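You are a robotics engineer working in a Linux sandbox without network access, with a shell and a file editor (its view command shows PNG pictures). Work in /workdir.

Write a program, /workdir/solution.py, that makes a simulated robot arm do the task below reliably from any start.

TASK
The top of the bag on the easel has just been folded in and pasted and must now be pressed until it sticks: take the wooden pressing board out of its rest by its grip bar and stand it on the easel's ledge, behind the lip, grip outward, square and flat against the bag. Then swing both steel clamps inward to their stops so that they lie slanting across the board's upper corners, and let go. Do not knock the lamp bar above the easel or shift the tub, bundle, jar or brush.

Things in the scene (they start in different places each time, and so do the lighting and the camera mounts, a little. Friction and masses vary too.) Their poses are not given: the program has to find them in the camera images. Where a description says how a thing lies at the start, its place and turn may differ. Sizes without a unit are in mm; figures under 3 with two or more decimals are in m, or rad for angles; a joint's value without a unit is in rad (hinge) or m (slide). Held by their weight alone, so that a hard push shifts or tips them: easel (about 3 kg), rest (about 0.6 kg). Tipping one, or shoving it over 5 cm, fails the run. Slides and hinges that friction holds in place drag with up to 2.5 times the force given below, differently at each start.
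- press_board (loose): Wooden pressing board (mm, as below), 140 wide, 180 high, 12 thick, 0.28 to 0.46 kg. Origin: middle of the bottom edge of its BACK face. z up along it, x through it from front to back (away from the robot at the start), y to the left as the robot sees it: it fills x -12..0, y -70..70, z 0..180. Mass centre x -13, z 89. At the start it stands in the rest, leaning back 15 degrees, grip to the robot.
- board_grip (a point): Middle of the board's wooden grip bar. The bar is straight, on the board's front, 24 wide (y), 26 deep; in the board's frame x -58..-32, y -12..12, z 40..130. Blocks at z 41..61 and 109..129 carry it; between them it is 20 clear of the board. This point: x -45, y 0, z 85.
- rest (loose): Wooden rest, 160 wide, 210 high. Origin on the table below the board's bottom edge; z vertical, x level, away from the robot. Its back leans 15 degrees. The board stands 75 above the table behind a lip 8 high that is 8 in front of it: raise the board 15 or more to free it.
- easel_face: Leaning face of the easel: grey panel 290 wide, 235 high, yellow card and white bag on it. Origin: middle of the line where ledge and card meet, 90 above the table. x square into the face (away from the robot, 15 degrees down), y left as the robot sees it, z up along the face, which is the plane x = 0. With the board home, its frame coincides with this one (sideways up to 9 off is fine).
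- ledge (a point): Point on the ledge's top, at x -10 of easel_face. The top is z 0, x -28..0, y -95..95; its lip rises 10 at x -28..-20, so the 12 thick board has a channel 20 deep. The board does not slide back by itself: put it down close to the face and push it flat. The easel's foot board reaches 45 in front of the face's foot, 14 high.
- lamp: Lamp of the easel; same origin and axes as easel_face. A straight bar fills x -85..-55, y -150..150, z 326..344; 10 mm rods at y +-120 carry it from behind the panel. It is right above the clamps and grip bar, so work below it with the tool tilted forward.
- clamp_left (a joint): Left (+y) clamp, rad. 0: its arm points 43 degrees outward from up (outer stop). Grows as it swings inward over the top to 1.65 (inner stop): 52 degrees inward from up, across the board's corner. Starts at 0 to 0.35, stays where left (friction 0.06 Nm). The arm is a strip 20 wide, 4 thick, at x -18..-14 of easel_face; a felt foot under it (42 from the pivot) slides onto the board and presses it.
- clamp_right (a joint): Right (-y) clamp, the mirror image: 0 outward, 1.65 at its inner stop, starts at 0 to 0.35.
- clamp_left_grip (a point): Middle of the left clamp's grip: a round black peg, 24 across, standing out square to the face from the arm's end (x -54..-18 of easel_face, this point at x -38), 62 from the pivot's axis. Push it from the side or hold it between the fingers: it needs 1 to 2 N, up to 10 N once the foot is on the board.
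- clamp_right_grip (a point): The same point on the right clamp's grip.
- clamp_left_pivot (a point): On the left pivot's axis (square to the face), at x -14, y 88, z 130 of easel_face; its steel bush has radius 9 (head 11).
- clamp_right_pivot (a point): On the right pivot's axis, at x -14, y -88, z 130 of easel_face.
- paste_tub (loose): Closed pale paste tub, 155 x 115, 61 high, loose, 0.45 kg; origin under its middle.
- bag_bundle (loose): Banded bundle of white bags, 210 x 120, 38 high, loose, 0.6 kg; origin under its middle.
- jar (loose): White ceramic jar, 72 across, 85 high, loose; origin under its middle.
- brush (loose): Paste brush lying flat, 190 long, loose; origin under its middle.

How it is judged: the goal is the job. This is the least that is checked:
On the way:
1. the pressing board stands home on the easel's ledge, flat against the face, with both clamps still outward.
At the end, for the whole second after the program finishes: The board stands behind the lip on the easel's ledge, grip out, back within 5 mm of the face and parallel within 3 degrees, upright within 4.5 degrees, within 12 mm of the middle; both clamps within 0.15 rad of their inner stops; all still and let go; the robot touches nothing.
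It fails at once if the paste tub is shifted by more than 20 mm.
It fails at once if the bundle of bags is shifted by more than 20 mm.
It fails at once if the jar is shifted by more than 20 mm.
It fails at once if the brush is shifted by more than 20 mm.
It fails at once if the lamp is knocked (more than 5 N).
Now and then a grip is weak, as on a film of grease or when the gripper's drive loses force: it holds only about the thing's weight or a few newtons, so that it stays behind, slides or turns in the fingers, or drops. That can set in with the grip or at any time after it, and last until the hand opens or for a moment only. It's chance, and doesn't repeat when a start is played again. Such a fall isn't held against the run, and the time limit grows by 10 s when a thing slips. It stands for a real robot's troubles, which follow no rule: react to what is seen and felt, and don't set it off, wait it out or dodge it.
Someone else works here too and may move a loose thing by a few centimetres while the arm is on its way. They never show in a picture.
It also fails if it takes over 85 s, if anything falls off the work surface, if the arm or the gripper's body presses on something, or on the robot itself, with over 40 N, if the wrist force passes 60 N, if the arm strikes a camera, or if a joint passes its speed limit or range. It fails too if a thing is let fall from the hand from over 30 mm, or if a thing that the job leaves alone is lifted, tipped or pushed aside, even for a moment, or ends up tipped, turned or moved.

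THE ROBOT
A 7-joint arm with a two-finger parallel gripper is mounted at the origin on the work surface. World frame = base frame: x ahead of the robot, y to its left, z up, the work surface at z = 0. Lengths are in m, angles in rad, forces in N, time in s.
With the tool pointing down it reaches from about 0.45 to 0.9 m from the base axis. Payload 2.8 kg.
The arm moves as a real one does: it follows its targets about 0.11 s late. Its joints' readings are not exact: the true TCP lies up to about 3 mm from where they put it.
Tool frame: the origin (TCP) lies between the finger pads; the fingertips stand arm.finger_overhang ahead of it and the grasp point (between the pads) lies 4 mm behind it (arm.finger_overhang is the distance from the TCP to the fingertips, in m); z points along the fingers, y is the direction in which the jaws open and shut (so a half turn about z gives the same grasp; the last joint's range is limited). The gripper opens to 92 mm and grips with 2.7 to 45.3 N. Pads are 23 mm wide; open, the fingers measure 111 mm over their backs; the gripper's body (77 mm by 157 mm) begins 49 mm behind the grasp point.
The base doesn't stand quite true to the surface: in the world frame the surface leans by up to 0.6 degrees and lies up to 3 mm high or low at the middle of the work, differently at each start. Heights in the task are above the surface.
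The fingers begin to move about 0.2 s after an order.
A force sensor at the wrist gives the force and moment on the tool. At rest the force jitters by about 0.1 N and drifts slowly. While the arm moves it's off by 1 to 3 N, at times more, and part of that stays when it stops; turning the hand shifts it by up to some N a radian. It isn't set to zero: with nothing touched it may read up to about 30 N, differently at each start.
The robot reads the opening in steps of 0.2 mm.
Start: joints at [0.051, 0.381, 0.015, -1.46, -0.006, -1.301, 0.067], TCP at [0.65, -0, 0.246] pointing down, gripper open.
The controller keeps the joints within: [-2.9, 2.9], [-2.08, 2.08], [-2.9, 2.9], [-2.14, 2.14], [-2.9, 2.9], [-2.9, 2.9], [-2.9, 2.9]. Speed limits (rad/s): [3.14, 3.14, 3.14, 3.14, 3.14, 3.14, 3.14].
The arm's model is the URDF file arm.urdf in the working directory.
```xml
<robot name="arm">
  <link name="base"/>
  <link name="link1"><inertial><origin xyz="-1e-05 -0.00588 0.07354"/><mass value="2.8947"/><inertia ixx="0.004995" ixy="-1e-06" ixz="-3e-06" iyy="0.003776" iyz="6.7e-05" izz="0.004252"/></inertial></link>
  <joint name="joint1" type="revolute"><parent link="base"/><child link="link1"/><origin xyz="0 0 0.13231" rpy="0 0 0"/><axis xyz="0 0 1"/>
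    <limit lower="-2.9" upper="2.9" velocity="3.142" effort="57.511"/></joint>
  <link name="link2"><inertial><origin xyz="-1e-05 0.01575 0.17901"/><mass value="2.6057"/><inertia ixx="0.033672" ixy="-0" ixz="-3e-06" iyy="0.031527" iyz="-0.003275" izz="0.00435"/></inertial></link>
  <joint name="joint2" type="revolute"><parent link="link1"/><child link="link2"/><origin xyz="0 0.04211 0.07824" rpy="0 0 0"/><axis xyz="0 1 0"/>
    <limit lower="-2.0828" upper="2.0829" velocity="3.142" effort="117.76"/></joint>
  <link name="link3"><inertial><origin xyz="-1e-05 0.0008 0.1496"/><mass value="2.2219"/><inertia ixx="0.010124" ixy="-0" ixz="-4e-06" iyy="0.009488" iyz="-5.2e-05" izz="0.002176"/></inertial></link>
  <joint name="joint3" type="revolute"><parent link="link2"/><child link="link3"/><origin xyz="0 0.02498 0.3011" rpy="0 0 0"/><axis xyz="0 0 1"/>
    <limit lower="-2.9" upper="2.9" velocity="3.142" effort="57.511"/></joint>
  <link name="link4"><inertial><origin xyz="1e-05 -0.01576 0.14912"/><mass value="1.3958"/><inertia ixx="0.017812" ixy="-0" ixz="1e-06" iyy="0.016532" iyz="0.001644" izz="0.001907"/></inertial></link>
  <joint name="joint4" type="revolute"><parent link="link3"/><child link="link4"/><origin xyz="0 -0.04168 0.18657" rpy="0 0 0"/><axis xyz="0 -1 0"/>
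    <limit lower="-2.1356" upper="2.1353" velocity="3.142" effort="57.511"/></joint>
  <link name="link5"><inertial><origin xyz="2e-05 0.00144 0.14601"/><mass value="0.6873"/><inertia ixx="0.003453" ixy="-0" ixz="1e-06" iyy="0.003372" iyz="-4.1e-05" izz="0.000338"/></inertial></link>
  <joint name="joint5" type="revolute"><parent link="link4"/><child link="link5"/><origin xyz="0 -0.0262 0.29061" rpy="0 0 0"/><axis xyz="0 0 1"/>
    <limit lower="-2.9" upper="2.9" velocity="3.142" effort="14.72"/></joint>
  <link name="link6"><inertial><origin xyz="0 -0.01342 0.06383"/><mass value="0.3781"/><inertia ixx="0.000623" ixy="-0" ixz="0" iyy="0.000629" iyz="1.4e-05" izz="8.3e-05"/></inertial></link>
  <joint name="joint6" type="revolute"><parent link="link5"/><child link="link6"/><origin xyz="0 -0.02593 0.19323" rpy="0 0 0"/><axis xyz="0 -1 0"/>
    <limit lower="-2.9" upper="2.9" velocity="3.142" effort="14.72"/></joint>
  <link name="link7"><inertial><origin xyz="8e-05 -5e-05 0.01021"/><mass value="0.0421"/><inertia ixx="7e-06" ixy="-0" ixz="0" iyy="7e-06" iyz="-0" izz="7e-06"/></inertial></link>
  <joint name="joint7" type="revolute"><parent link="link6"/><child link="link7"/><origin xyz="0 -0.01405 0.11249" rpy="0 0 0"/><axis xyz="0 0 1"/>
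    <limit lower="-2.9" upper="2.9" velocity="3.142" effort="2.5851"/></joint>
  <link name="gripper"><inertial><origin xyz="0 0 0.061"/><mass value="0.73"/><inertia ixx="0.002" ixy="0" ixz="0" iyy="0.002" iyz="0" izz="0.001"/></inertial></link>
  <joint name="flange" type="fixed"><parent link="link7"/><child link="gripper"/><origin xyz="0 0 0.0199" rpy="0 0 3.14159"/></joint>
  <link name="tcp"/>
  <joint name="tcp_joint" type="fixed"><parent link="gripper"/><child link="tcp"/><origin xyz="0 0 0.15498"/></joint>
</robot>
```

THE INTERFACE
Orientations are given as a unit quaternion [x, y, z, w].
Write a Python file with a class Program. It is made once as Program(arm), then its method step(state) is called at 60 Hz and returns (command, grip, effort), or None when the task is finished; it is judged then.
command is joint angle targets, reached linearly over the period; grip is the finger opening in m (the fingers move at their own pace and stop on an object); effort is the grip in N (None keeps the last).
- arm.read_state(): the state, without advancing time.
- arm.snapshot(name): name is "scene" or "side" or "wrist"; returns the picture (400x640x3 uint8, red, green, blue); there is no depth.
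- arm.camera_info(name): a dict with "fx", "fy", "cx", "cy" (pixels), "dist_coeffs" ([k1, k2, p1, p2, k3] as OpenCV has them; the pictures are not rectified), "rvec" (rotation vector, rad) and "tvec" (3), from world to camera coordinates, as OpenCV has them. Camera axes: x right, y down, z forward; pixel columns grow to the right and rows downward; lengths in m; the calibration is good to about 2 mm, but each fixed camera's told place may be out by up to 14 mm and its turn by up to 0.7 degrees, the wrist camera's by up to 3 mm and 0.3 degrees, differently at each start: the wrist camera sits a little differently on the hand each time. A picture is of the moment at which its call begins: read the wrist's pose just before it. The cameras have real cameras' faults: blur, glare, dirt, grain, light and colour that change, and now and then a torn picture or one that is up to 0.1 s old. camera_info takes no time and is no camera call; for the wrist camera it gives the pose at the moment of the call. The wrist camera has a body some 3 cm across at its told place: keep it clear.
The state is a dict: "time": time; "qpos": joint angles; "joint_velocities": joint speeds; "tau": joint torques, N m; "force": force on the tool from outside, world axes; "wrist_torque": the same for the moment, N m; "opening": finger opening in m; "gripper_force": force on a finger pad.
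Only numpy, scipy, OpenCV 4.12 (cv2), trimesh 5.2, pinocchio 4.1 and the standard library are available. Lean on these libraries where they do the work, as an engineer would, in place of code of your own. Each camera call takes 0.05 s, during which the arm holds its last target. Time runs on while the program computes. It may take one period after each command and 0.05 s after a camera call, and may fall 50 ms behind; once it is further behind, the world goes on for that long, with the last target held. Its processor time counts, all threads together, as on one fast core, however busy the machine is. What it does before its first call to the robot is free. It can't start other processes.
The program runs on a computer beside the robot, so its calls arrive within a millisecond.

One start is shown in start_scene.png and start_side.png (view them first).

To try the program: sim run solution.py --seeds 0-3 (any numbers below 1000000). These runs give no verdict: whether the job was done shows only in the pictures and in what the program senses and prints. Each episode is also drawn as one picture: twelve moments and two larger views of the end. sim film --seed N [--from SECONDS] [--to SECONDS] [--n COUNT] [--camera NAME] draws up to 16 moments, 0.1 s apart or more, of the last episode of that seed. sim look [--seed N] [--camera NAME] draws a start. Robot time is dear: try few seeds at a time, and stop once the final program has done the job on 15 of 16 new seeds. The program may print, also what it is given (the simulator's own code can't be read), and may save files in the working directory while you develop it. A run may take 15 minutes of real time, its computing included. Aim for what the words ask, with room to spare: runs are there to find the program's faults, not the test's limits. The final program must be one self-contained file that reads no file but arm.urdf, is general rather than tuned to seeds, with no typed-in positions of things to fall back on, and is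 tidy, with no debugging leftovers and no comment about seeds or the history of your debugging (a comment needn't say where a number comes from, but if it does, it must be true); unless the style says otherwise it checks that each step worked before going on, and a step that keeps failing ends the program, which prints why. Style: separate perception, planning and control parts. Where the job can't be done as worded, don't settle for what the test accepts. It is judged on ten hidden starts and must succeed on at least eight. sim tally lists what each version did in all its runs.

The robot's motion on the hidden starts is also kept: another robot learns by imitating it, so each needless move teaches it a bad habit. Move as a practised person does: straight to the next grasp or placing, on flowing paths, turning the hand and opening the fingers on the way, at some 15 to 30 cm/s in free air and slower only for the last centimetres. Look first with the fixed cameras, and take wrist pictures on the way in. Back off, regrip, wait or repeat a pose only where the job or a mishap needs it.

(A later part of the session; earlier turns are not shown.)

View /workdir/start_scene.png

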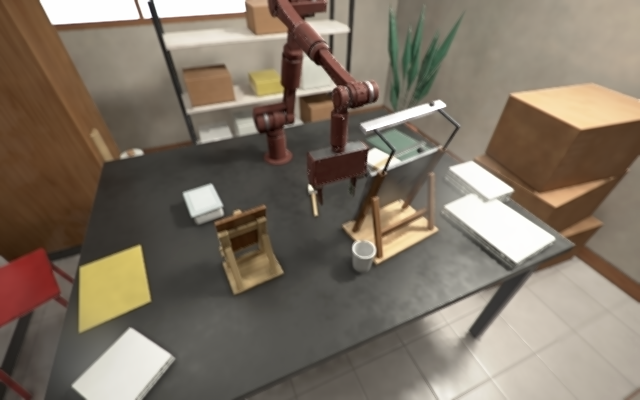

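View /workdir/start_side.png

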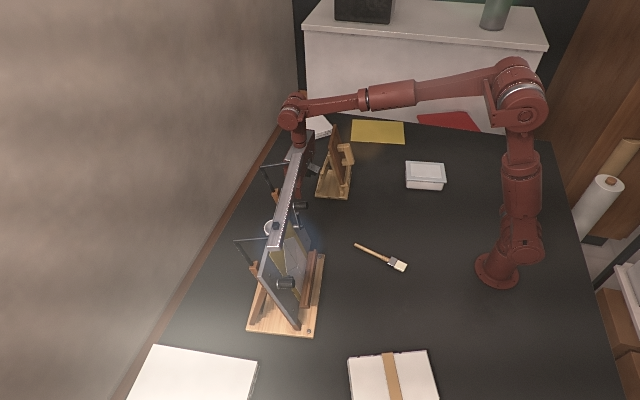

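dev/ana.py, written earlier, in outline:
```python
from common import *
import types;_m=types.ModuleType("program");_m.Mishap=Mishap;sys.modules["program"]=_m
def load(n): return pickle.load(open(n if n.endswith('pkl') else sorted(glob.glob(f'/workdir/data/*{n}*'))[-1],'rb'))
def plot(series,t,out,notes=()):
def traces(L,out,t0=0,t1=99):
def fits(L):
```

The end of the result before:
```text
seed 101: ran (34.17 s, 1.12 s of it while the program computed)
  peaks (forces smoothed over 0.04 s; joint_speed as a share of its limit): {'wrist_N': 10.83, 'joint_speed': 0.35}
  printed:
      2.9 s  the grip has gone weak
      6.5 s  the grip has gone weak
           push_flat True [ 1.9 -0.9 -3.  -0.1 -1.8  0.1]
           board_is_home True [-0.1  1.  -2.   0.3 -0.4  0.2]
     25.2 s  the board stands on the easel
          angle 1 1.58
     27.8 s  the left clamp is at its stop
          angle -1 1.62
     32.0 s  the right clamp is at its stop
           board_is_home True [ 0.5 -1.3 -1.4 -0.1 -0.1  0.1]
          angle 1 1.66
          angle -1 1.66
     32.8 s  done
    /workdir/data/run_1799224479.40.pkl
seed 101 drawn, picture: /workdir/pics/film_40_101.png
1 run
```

```bash
cd /workdir && sim tally | tail -2; cat > dev/fault2.py <<'E'
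_Q=Program
class Program(_Q):
    t0=None;over=False
    def lower_into_channel(s):
        s.t0=s.t0 or s.robot.time
        return super().lower_into_channel()
    def step(s,st):
        r=super().step(st)
        if r is None:return r
        if s.t0 and not s.over and st['time']>s.t0+1.0:
            if r[1]>.03:s.over=True
            else:return (r[0],r[1],2.7)
        return r
E
cat dev/logged.py dev/fault2.py > dev/faulty.py; sim run dev/faulty.py --seeds 100; cd dev; python3 - <<'E'
from ana import *
L=load('4479.40');traces(L,'/workdir/pics/a.png',2,25)
print([(round(st['time'],2),round(st['gripper_force'])) for st,c in L['ticks'] if 2.6<st['time']<3.3])
E
```

View /workdir/pics/film_40_101.png

```text
version 15, dev/faulty.py: 1 runs, on seeds 101; peak wrist force 11 N, highest fall 0 mm, largest shift of a thing to be left alone 0 mm
The program as it stands hasn't run.
seed 100: ran (24.66 s, 0.47 s of it while the program computed)
  peaks (forces smoothed over 0.04 s; joint_speed as a share of its limit): {'wrist_N': 9.97, 'joint_speed': 0.5}
  printed:
      6.8 s  the grip has gone weak
           push_flat False [-1.2  0.8  8.4 -0.8  1.3 -0.3]
      9.0 s  the board isn't home
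     11.0 s  the board has slipped in the fingers
           push_flat True [ 1.6  0.9 -2.2 -0.  -1.6  0.2]
           board_is_home True [ 0.7  2.  -1.9  0.4 -0.2  0.6]
     15.9 s  the board stands on the easel
          angle 1 1.6
     18.6 s  the left clamp is at its stop
          angle -1 1.58
     22.4 s  the right clamp is at its stop
           board_is_home True [ 0.8  0.7 -1.5 -0.2 -0.2 -0.3]
          angle 1 1.64
          angle -1 1.62
     23.3 s  done
    /workdir/data/run_1799224532.99.pkl
seed 100 drawn, picture: /workdir/pics/film_41_100.png
1 run
[(2.61, 0), (2.62, 0), (2.64, 0), (2.66, 0), (2.67, 4), (2.69, 16), (2.71, 45), (2.73, 45), (2.79, 45), (2.81, 45), (2.83, 45), (2.84, 45), (2.86, 45), (2.88, 32), (2.89, 27), (2.91, 25), (2.92, 24), (2.94, 24), (2.96, 23), (2.98, 23), (2.99, 23), (3.01, 23), (3.02, 23), (3.04, 23), (3.11, 23), (3.12, 23), (3.14, 23), (3.16, 23), (3.17, 23), (3.19, 23), (3.21, 23), (3.23, 23), (3.24, 23), (3.26, 23), (3.27, 23), (3.29, 23)]
```

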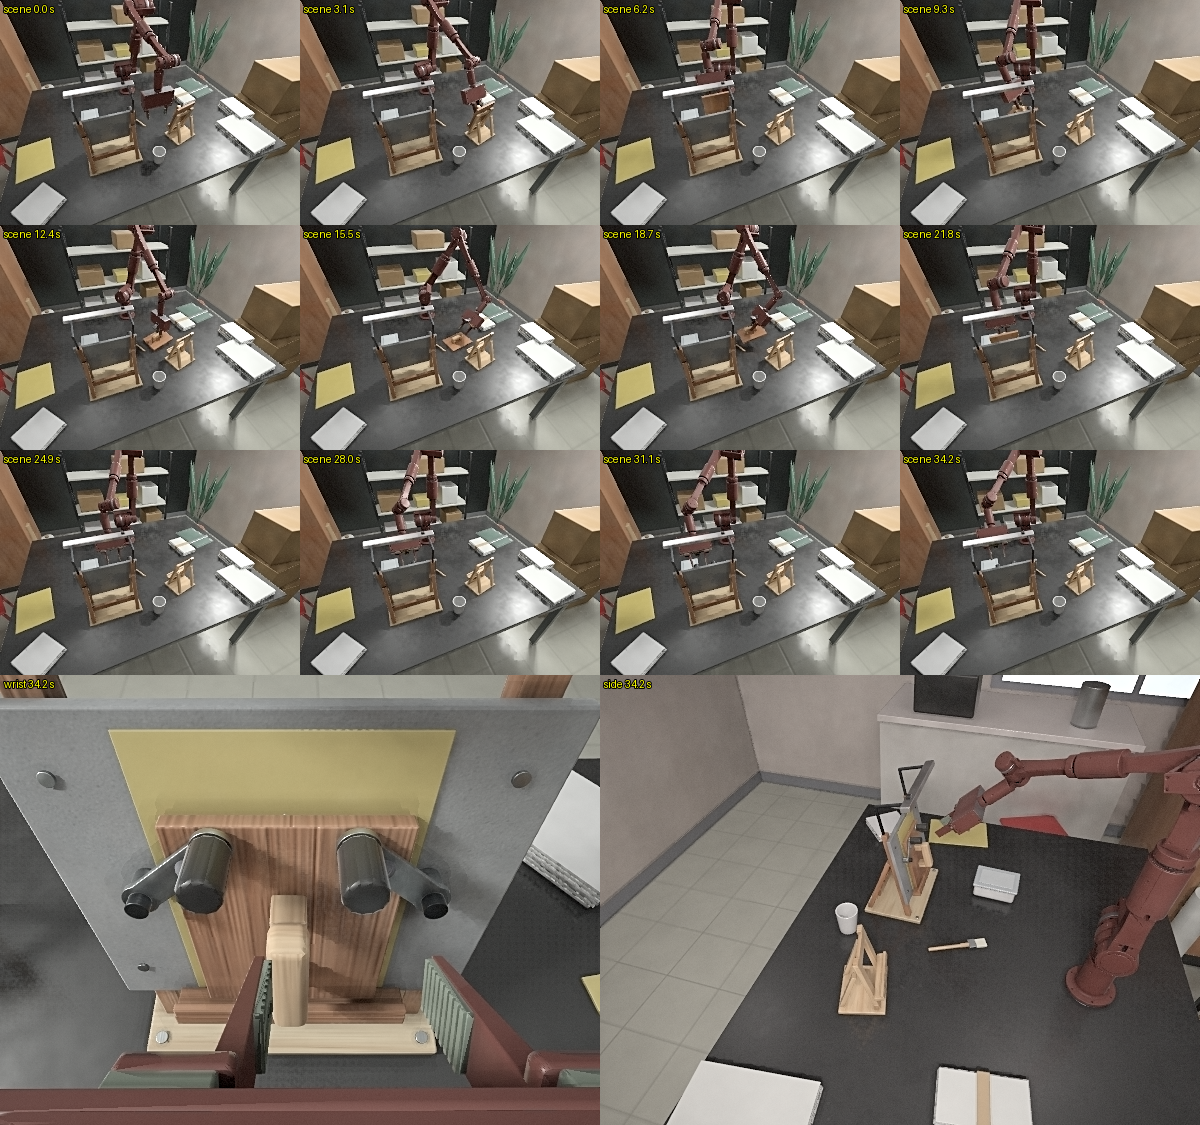

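```bash
cd /workdir/dev; python3 - <<'E'
from ana import *
import io,contextlib
L=load('4532.99');traces(L,'/workdir/pics/a.png',5.5,16)
b=io.StringIO()
with contextlib.redirect_stdout(b):fits(L)
print('\n'.join(l[:90] for l in b.getvalue().split('\n') if l and 5.9<float(l[2:9])<14.5))
sheet(L,'/workdir/pics/b.png',[k for k,p in enumerate(L['pics']) if 6.2<p[1]['time']<11.6][:12])
E
```

View /workdir/pics/b.png

```text
12  6.06 v0.05 loose_board     [-0.2 -0.5 -0.3 -0.  -0.1  0.1] 0.84 208 [0.3 0.3 0.3 0.3 0
12  6.06 v0.05 near_easel      [576.8 233.7   1.   -0.3   0.4 -10.3] 0.99  91 [0.4 0.6 0.8
13  6.33 v0.07 loose_board     [ 0.5 -0.7 -0.4 -0.3 -0.9 -0.2] 0.81 177 [0.3 0.3 0.3 0.3 0
13  6.33 v0.07 near_easel      [576.3 233.9   0.6  -0.5   0.5 -10.4] 0.93  77 [0.5 0.5 1.3
14  6.96 v0.00 loose_board     [557.6 239.3 200.7  -0.2  16.1  -9.9] 0.80 191 [0.4 0.4 0.3
15  7.14 v0.00 loose_board     [557.5 239.3 200.7  -0.   16.   -9.8] 0.79 191 [0.4 0.4 0.3
16  7.61 v0.00 loose_board     [553.5 239.3 190.   -0.5  15.2 -10.5] 0.76 192 [0.3 0.4 0.3
16  7.61 v0.00 loose_board     [555.1 238.4 193.4  -0.2  13.4 -10. ] 0.45 188 [0.3 0.4 0.4
17  7.94 v0.01 loose_board     [559.6 240.  198.1  -1.1  17.6 -11.4] 0.76 154 [0.3 0.4 0.3
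17  7.94 v0.01 loose_board     [559.1 238.8 198.7  -0.6  17.2 -10.7] 0.74 148 [0.3 0.3 0.3
18  8.68 v0.01 loose_board     [ 0.5 -0.3  3.3 -0.2 -1.   0.3] 0.74 131 [0.3 0.4 0.4 0.3 0
18  8.68 v0.01 loose_board     [ 0.6 -0.1  7.  -0.1 -1.1  0.2] 0.54 127 [0.3 0.4 0.4 0.3 0
19  9.01 v0.01 loose_board     [ 0.3 -0.6  4.2 -0.1 -2.3  0.2] 0.73 125 [0.3 0.5 0.5 0.3 0
19  9.01 v0.01 loose_board     [ 0.3 -0.6  4.3 -0.  -2.5  0.2] 0.73 125 [0.3 0.5 0.5 0.3 0
19  9.01 v0.01 near_easel      [577.  233.3   0.1  -0.5   0.4 -10.3] 0.92  78 [0.4 0.5 1.1
20  9.18 v0.00 loose_board     [-0.3 -0.4  4.1 -0.  -2.5  0.2] 0.54 183 [0.3 0.4 0.4 0.3 0
20  9.18 v0.00 loose_board     [-0.3 -0.4  6.6  0.  -2.4  0.3] 0.31 182 [0.3 0.4 0.3 0.3 0
20  9.18 v0.00 loose_board     [ 0.2 -0.7 -7.3 -0.2 -1.7  0.4] 0.66 120 [0.4 0.5 0.6 0.4 0
20  9.18 v0.00 loose_board     [ -0.3  -0.7 -13.8  -0.2  -4.5   0.4] 0.27 187 [0.3 0.4 0.5
20  9.18 v0.00 loose_board     [ 0.3 -0.3 -9.9 -0.  -3.4  0.2] 0.53 181 [0.3 0.6 0.8 0.4 0
20  9.18 v0.00 loose_board     [ -5.1  -1.4 -12.   -0.3   5.1   0.3] 0.63 120 [0.5 0.4 0.6
20  9.18 v0.00 loose_board     [-6.3 -1.  -7.8 -0.1 31.6  0.2] 0.33  51 [1.3 0.6 1.4 0.6 3
20  9.18 v0.00 loose_board     [-4.3 -1.3 -1.7 -0.3 47.4  0. ] 0.37  45 [1.8 0.6 2.9 0.6 4
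20  9.18 v0.00 loose_board     [ 3.9 -0.4  3.3 -0.3 63.3  0.1] 0.28  62 [1.9 0.7 0.5 0.7 2
20  9.18 v0.00 loose_board     [-4.5 -0.6 -0.2 -0.2 72.6  0.1] 0.37  47 [1.8 0.7 1.  0.7 3
20  9.18 v0.00 loose_board     [-6.8 -0.4  1.9 -1.2 83.  -0.9] 0.36  45 [2.4 0.8 1.1 0.7 4
20  9.18 v0.00 loose_board     [  -7.8   -1.6    5.2 -177.2   86.4 -177. ] 0.43  45 [3.1 0
20  9.18 v0.00 loose_board     [  -5.5   -0.6    5.6 -179.5   73.8 -179.2] 0.31  39 [3.2 0
21  9.36 v0.00 loose_board     [ 0.5  0.2 -9.  -0.2 -2.8  0.2] 0.84 178 [0.3 0.3 0.3 0.3 0
22  9.53 v0.00 loose_board     [ 0.5  0.2 -9.1 -0.3 -2.8  0.1] 0.84 178 [0.3 0.3 0.3 0.3 0
23 10.97 v0.01 loose_board     [-1.9  0.  -9.9 -0.2  3.3  0. ] 0.82 233 [0.3 0.4 0.3 0.2 0
24 11.04 v0.00 loose_board     [ -1.8   0.  -10.   -0.2   3.2  -0. ] 0.82 231 [0.3 0.4 0.3
25 11.21 v0.00 loose_board     [-1.7  0.4 -9.7 -0.3  2.5 -0. ] 0.70 231 [0.5 0.5 0.4 0.3 0
25 11.21 v0.00 loose_board     [ -1.9  -0.4 -10.4  -0.    3.7   0.1] 0.77 237 [0.3 0.4 0.3
26 11.38 v0.00 loose_board     [ -1.9  -0.6 -10.2   0.    3.6   0.2] 0.81 232 [0.2 0.3 0.2
27 11.79 v0.05 loose_board     [ -1.6  -1.1 -10.5   0.    3.7   0.2] 0.79 226 [0.2 0.4 0.2
27 11.79 v0.05 near_easel      [576.2 233.3   2.4  -0.4   0.5 -10.5] 1.00  51 [1.2 0.9 0.7
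28 12.31 v0.02 loose_board     [ -1.5  -0.6 -10.5   0.    3.2  -0. ] 0.85 214 [0.3 0.3 0.3
28 12.31 v0.02 near_easel      [576.5 233.7   1.5  -0.4   0.4 -10.5] 0.96  89 [0.5 0.6 0.7
29 12.38 v0.01 loose_board     [ -1.6  -0.6 -10.4   0.    3.2   0. ] 0.87 215 [0.3 0.3 0.3
29 12.38 v0.01 near_easel      [576.2 233.6   1.5  -0.4   0.5 -10.5] 0.92 105 [0.4 0.5 0.6
30 12.69 v0.05 loose_board     [ -1.5  -0.7 -10.5   0.    3.1   0. ] 0.84 216 [0.4 0.3 0.3
30 12.69 v0.05 near_easel      [576.1 233.7   1.5  -0.4   0.5 -10.5] 0.87 104 [0.4 0.6 0.7
31 12.96 v0.06 loose_board     [-2.  -0.3 -9.7  0.   2.7  0. ] 0.84 188 [0.6 0.4 0.4 0.4 0
31 12.96 v0.06 near_easel      [576.5 233.6   0.7  -0.3   0.3 -10.5] 0.92  89 [0.4 0.5 1.2
32 14.28 v0.01 loose_board     [-1.4 -0.8 -9.8 -0.   3.1  0.1] 0.81 194 [0.4 0.4 0.4 0.3 0
32 14.28 v0.01 near_easel      [576.7 233.8   0.2  -0.4   0.3 -10.4] 0.89  85 [0.6 0.4 1.
```

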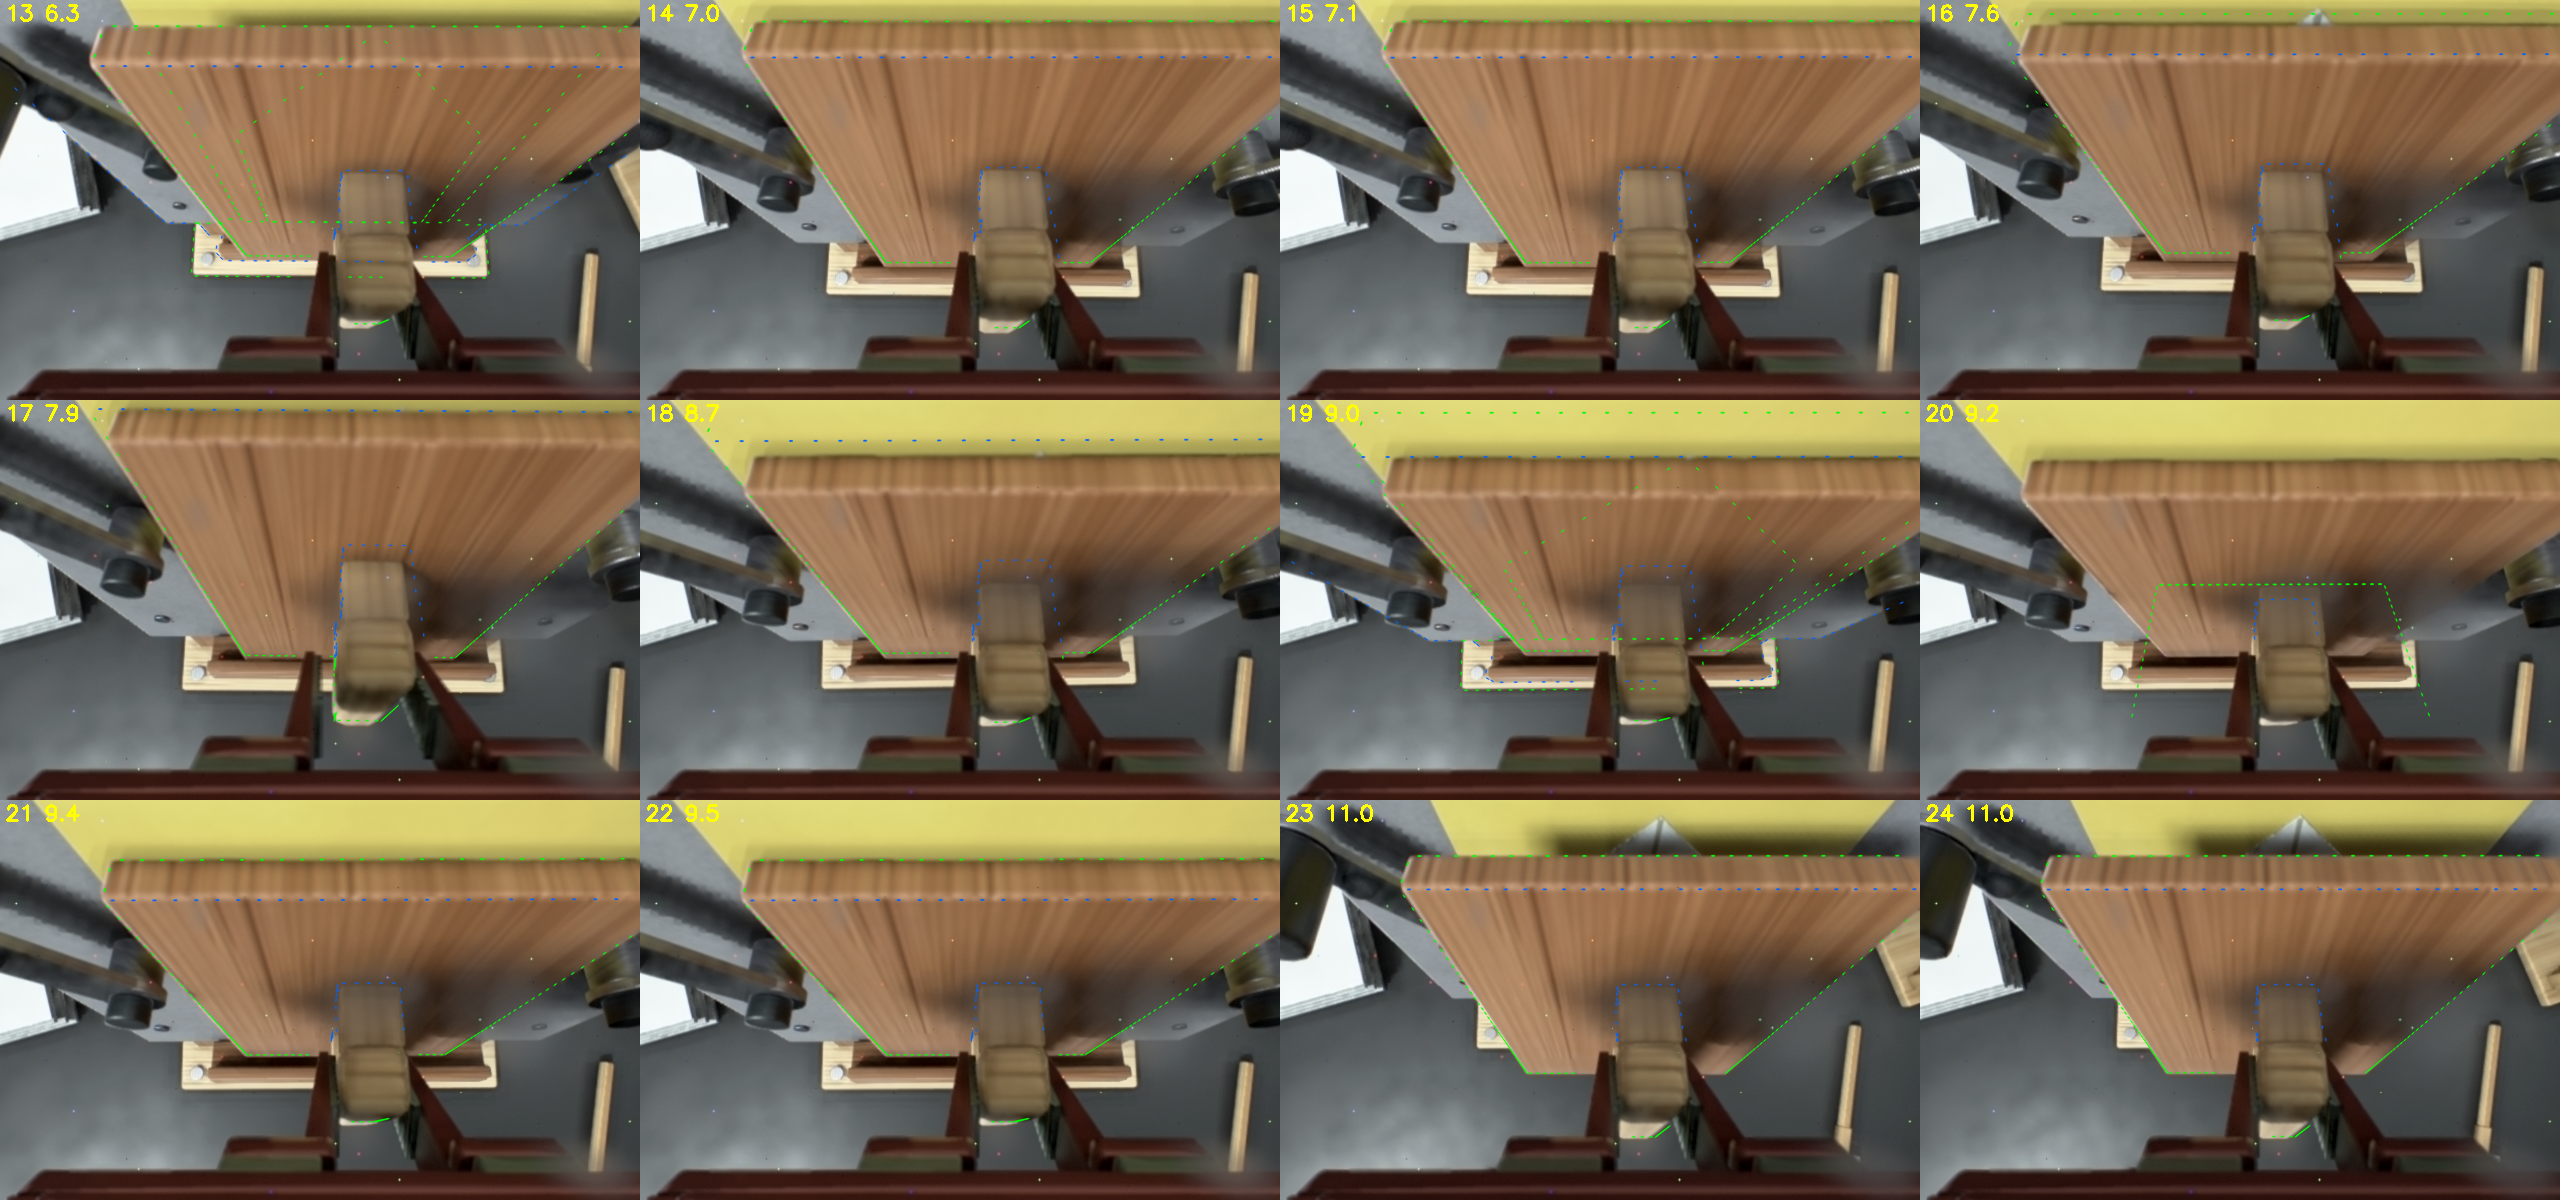

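View /workdir/pics/a.png

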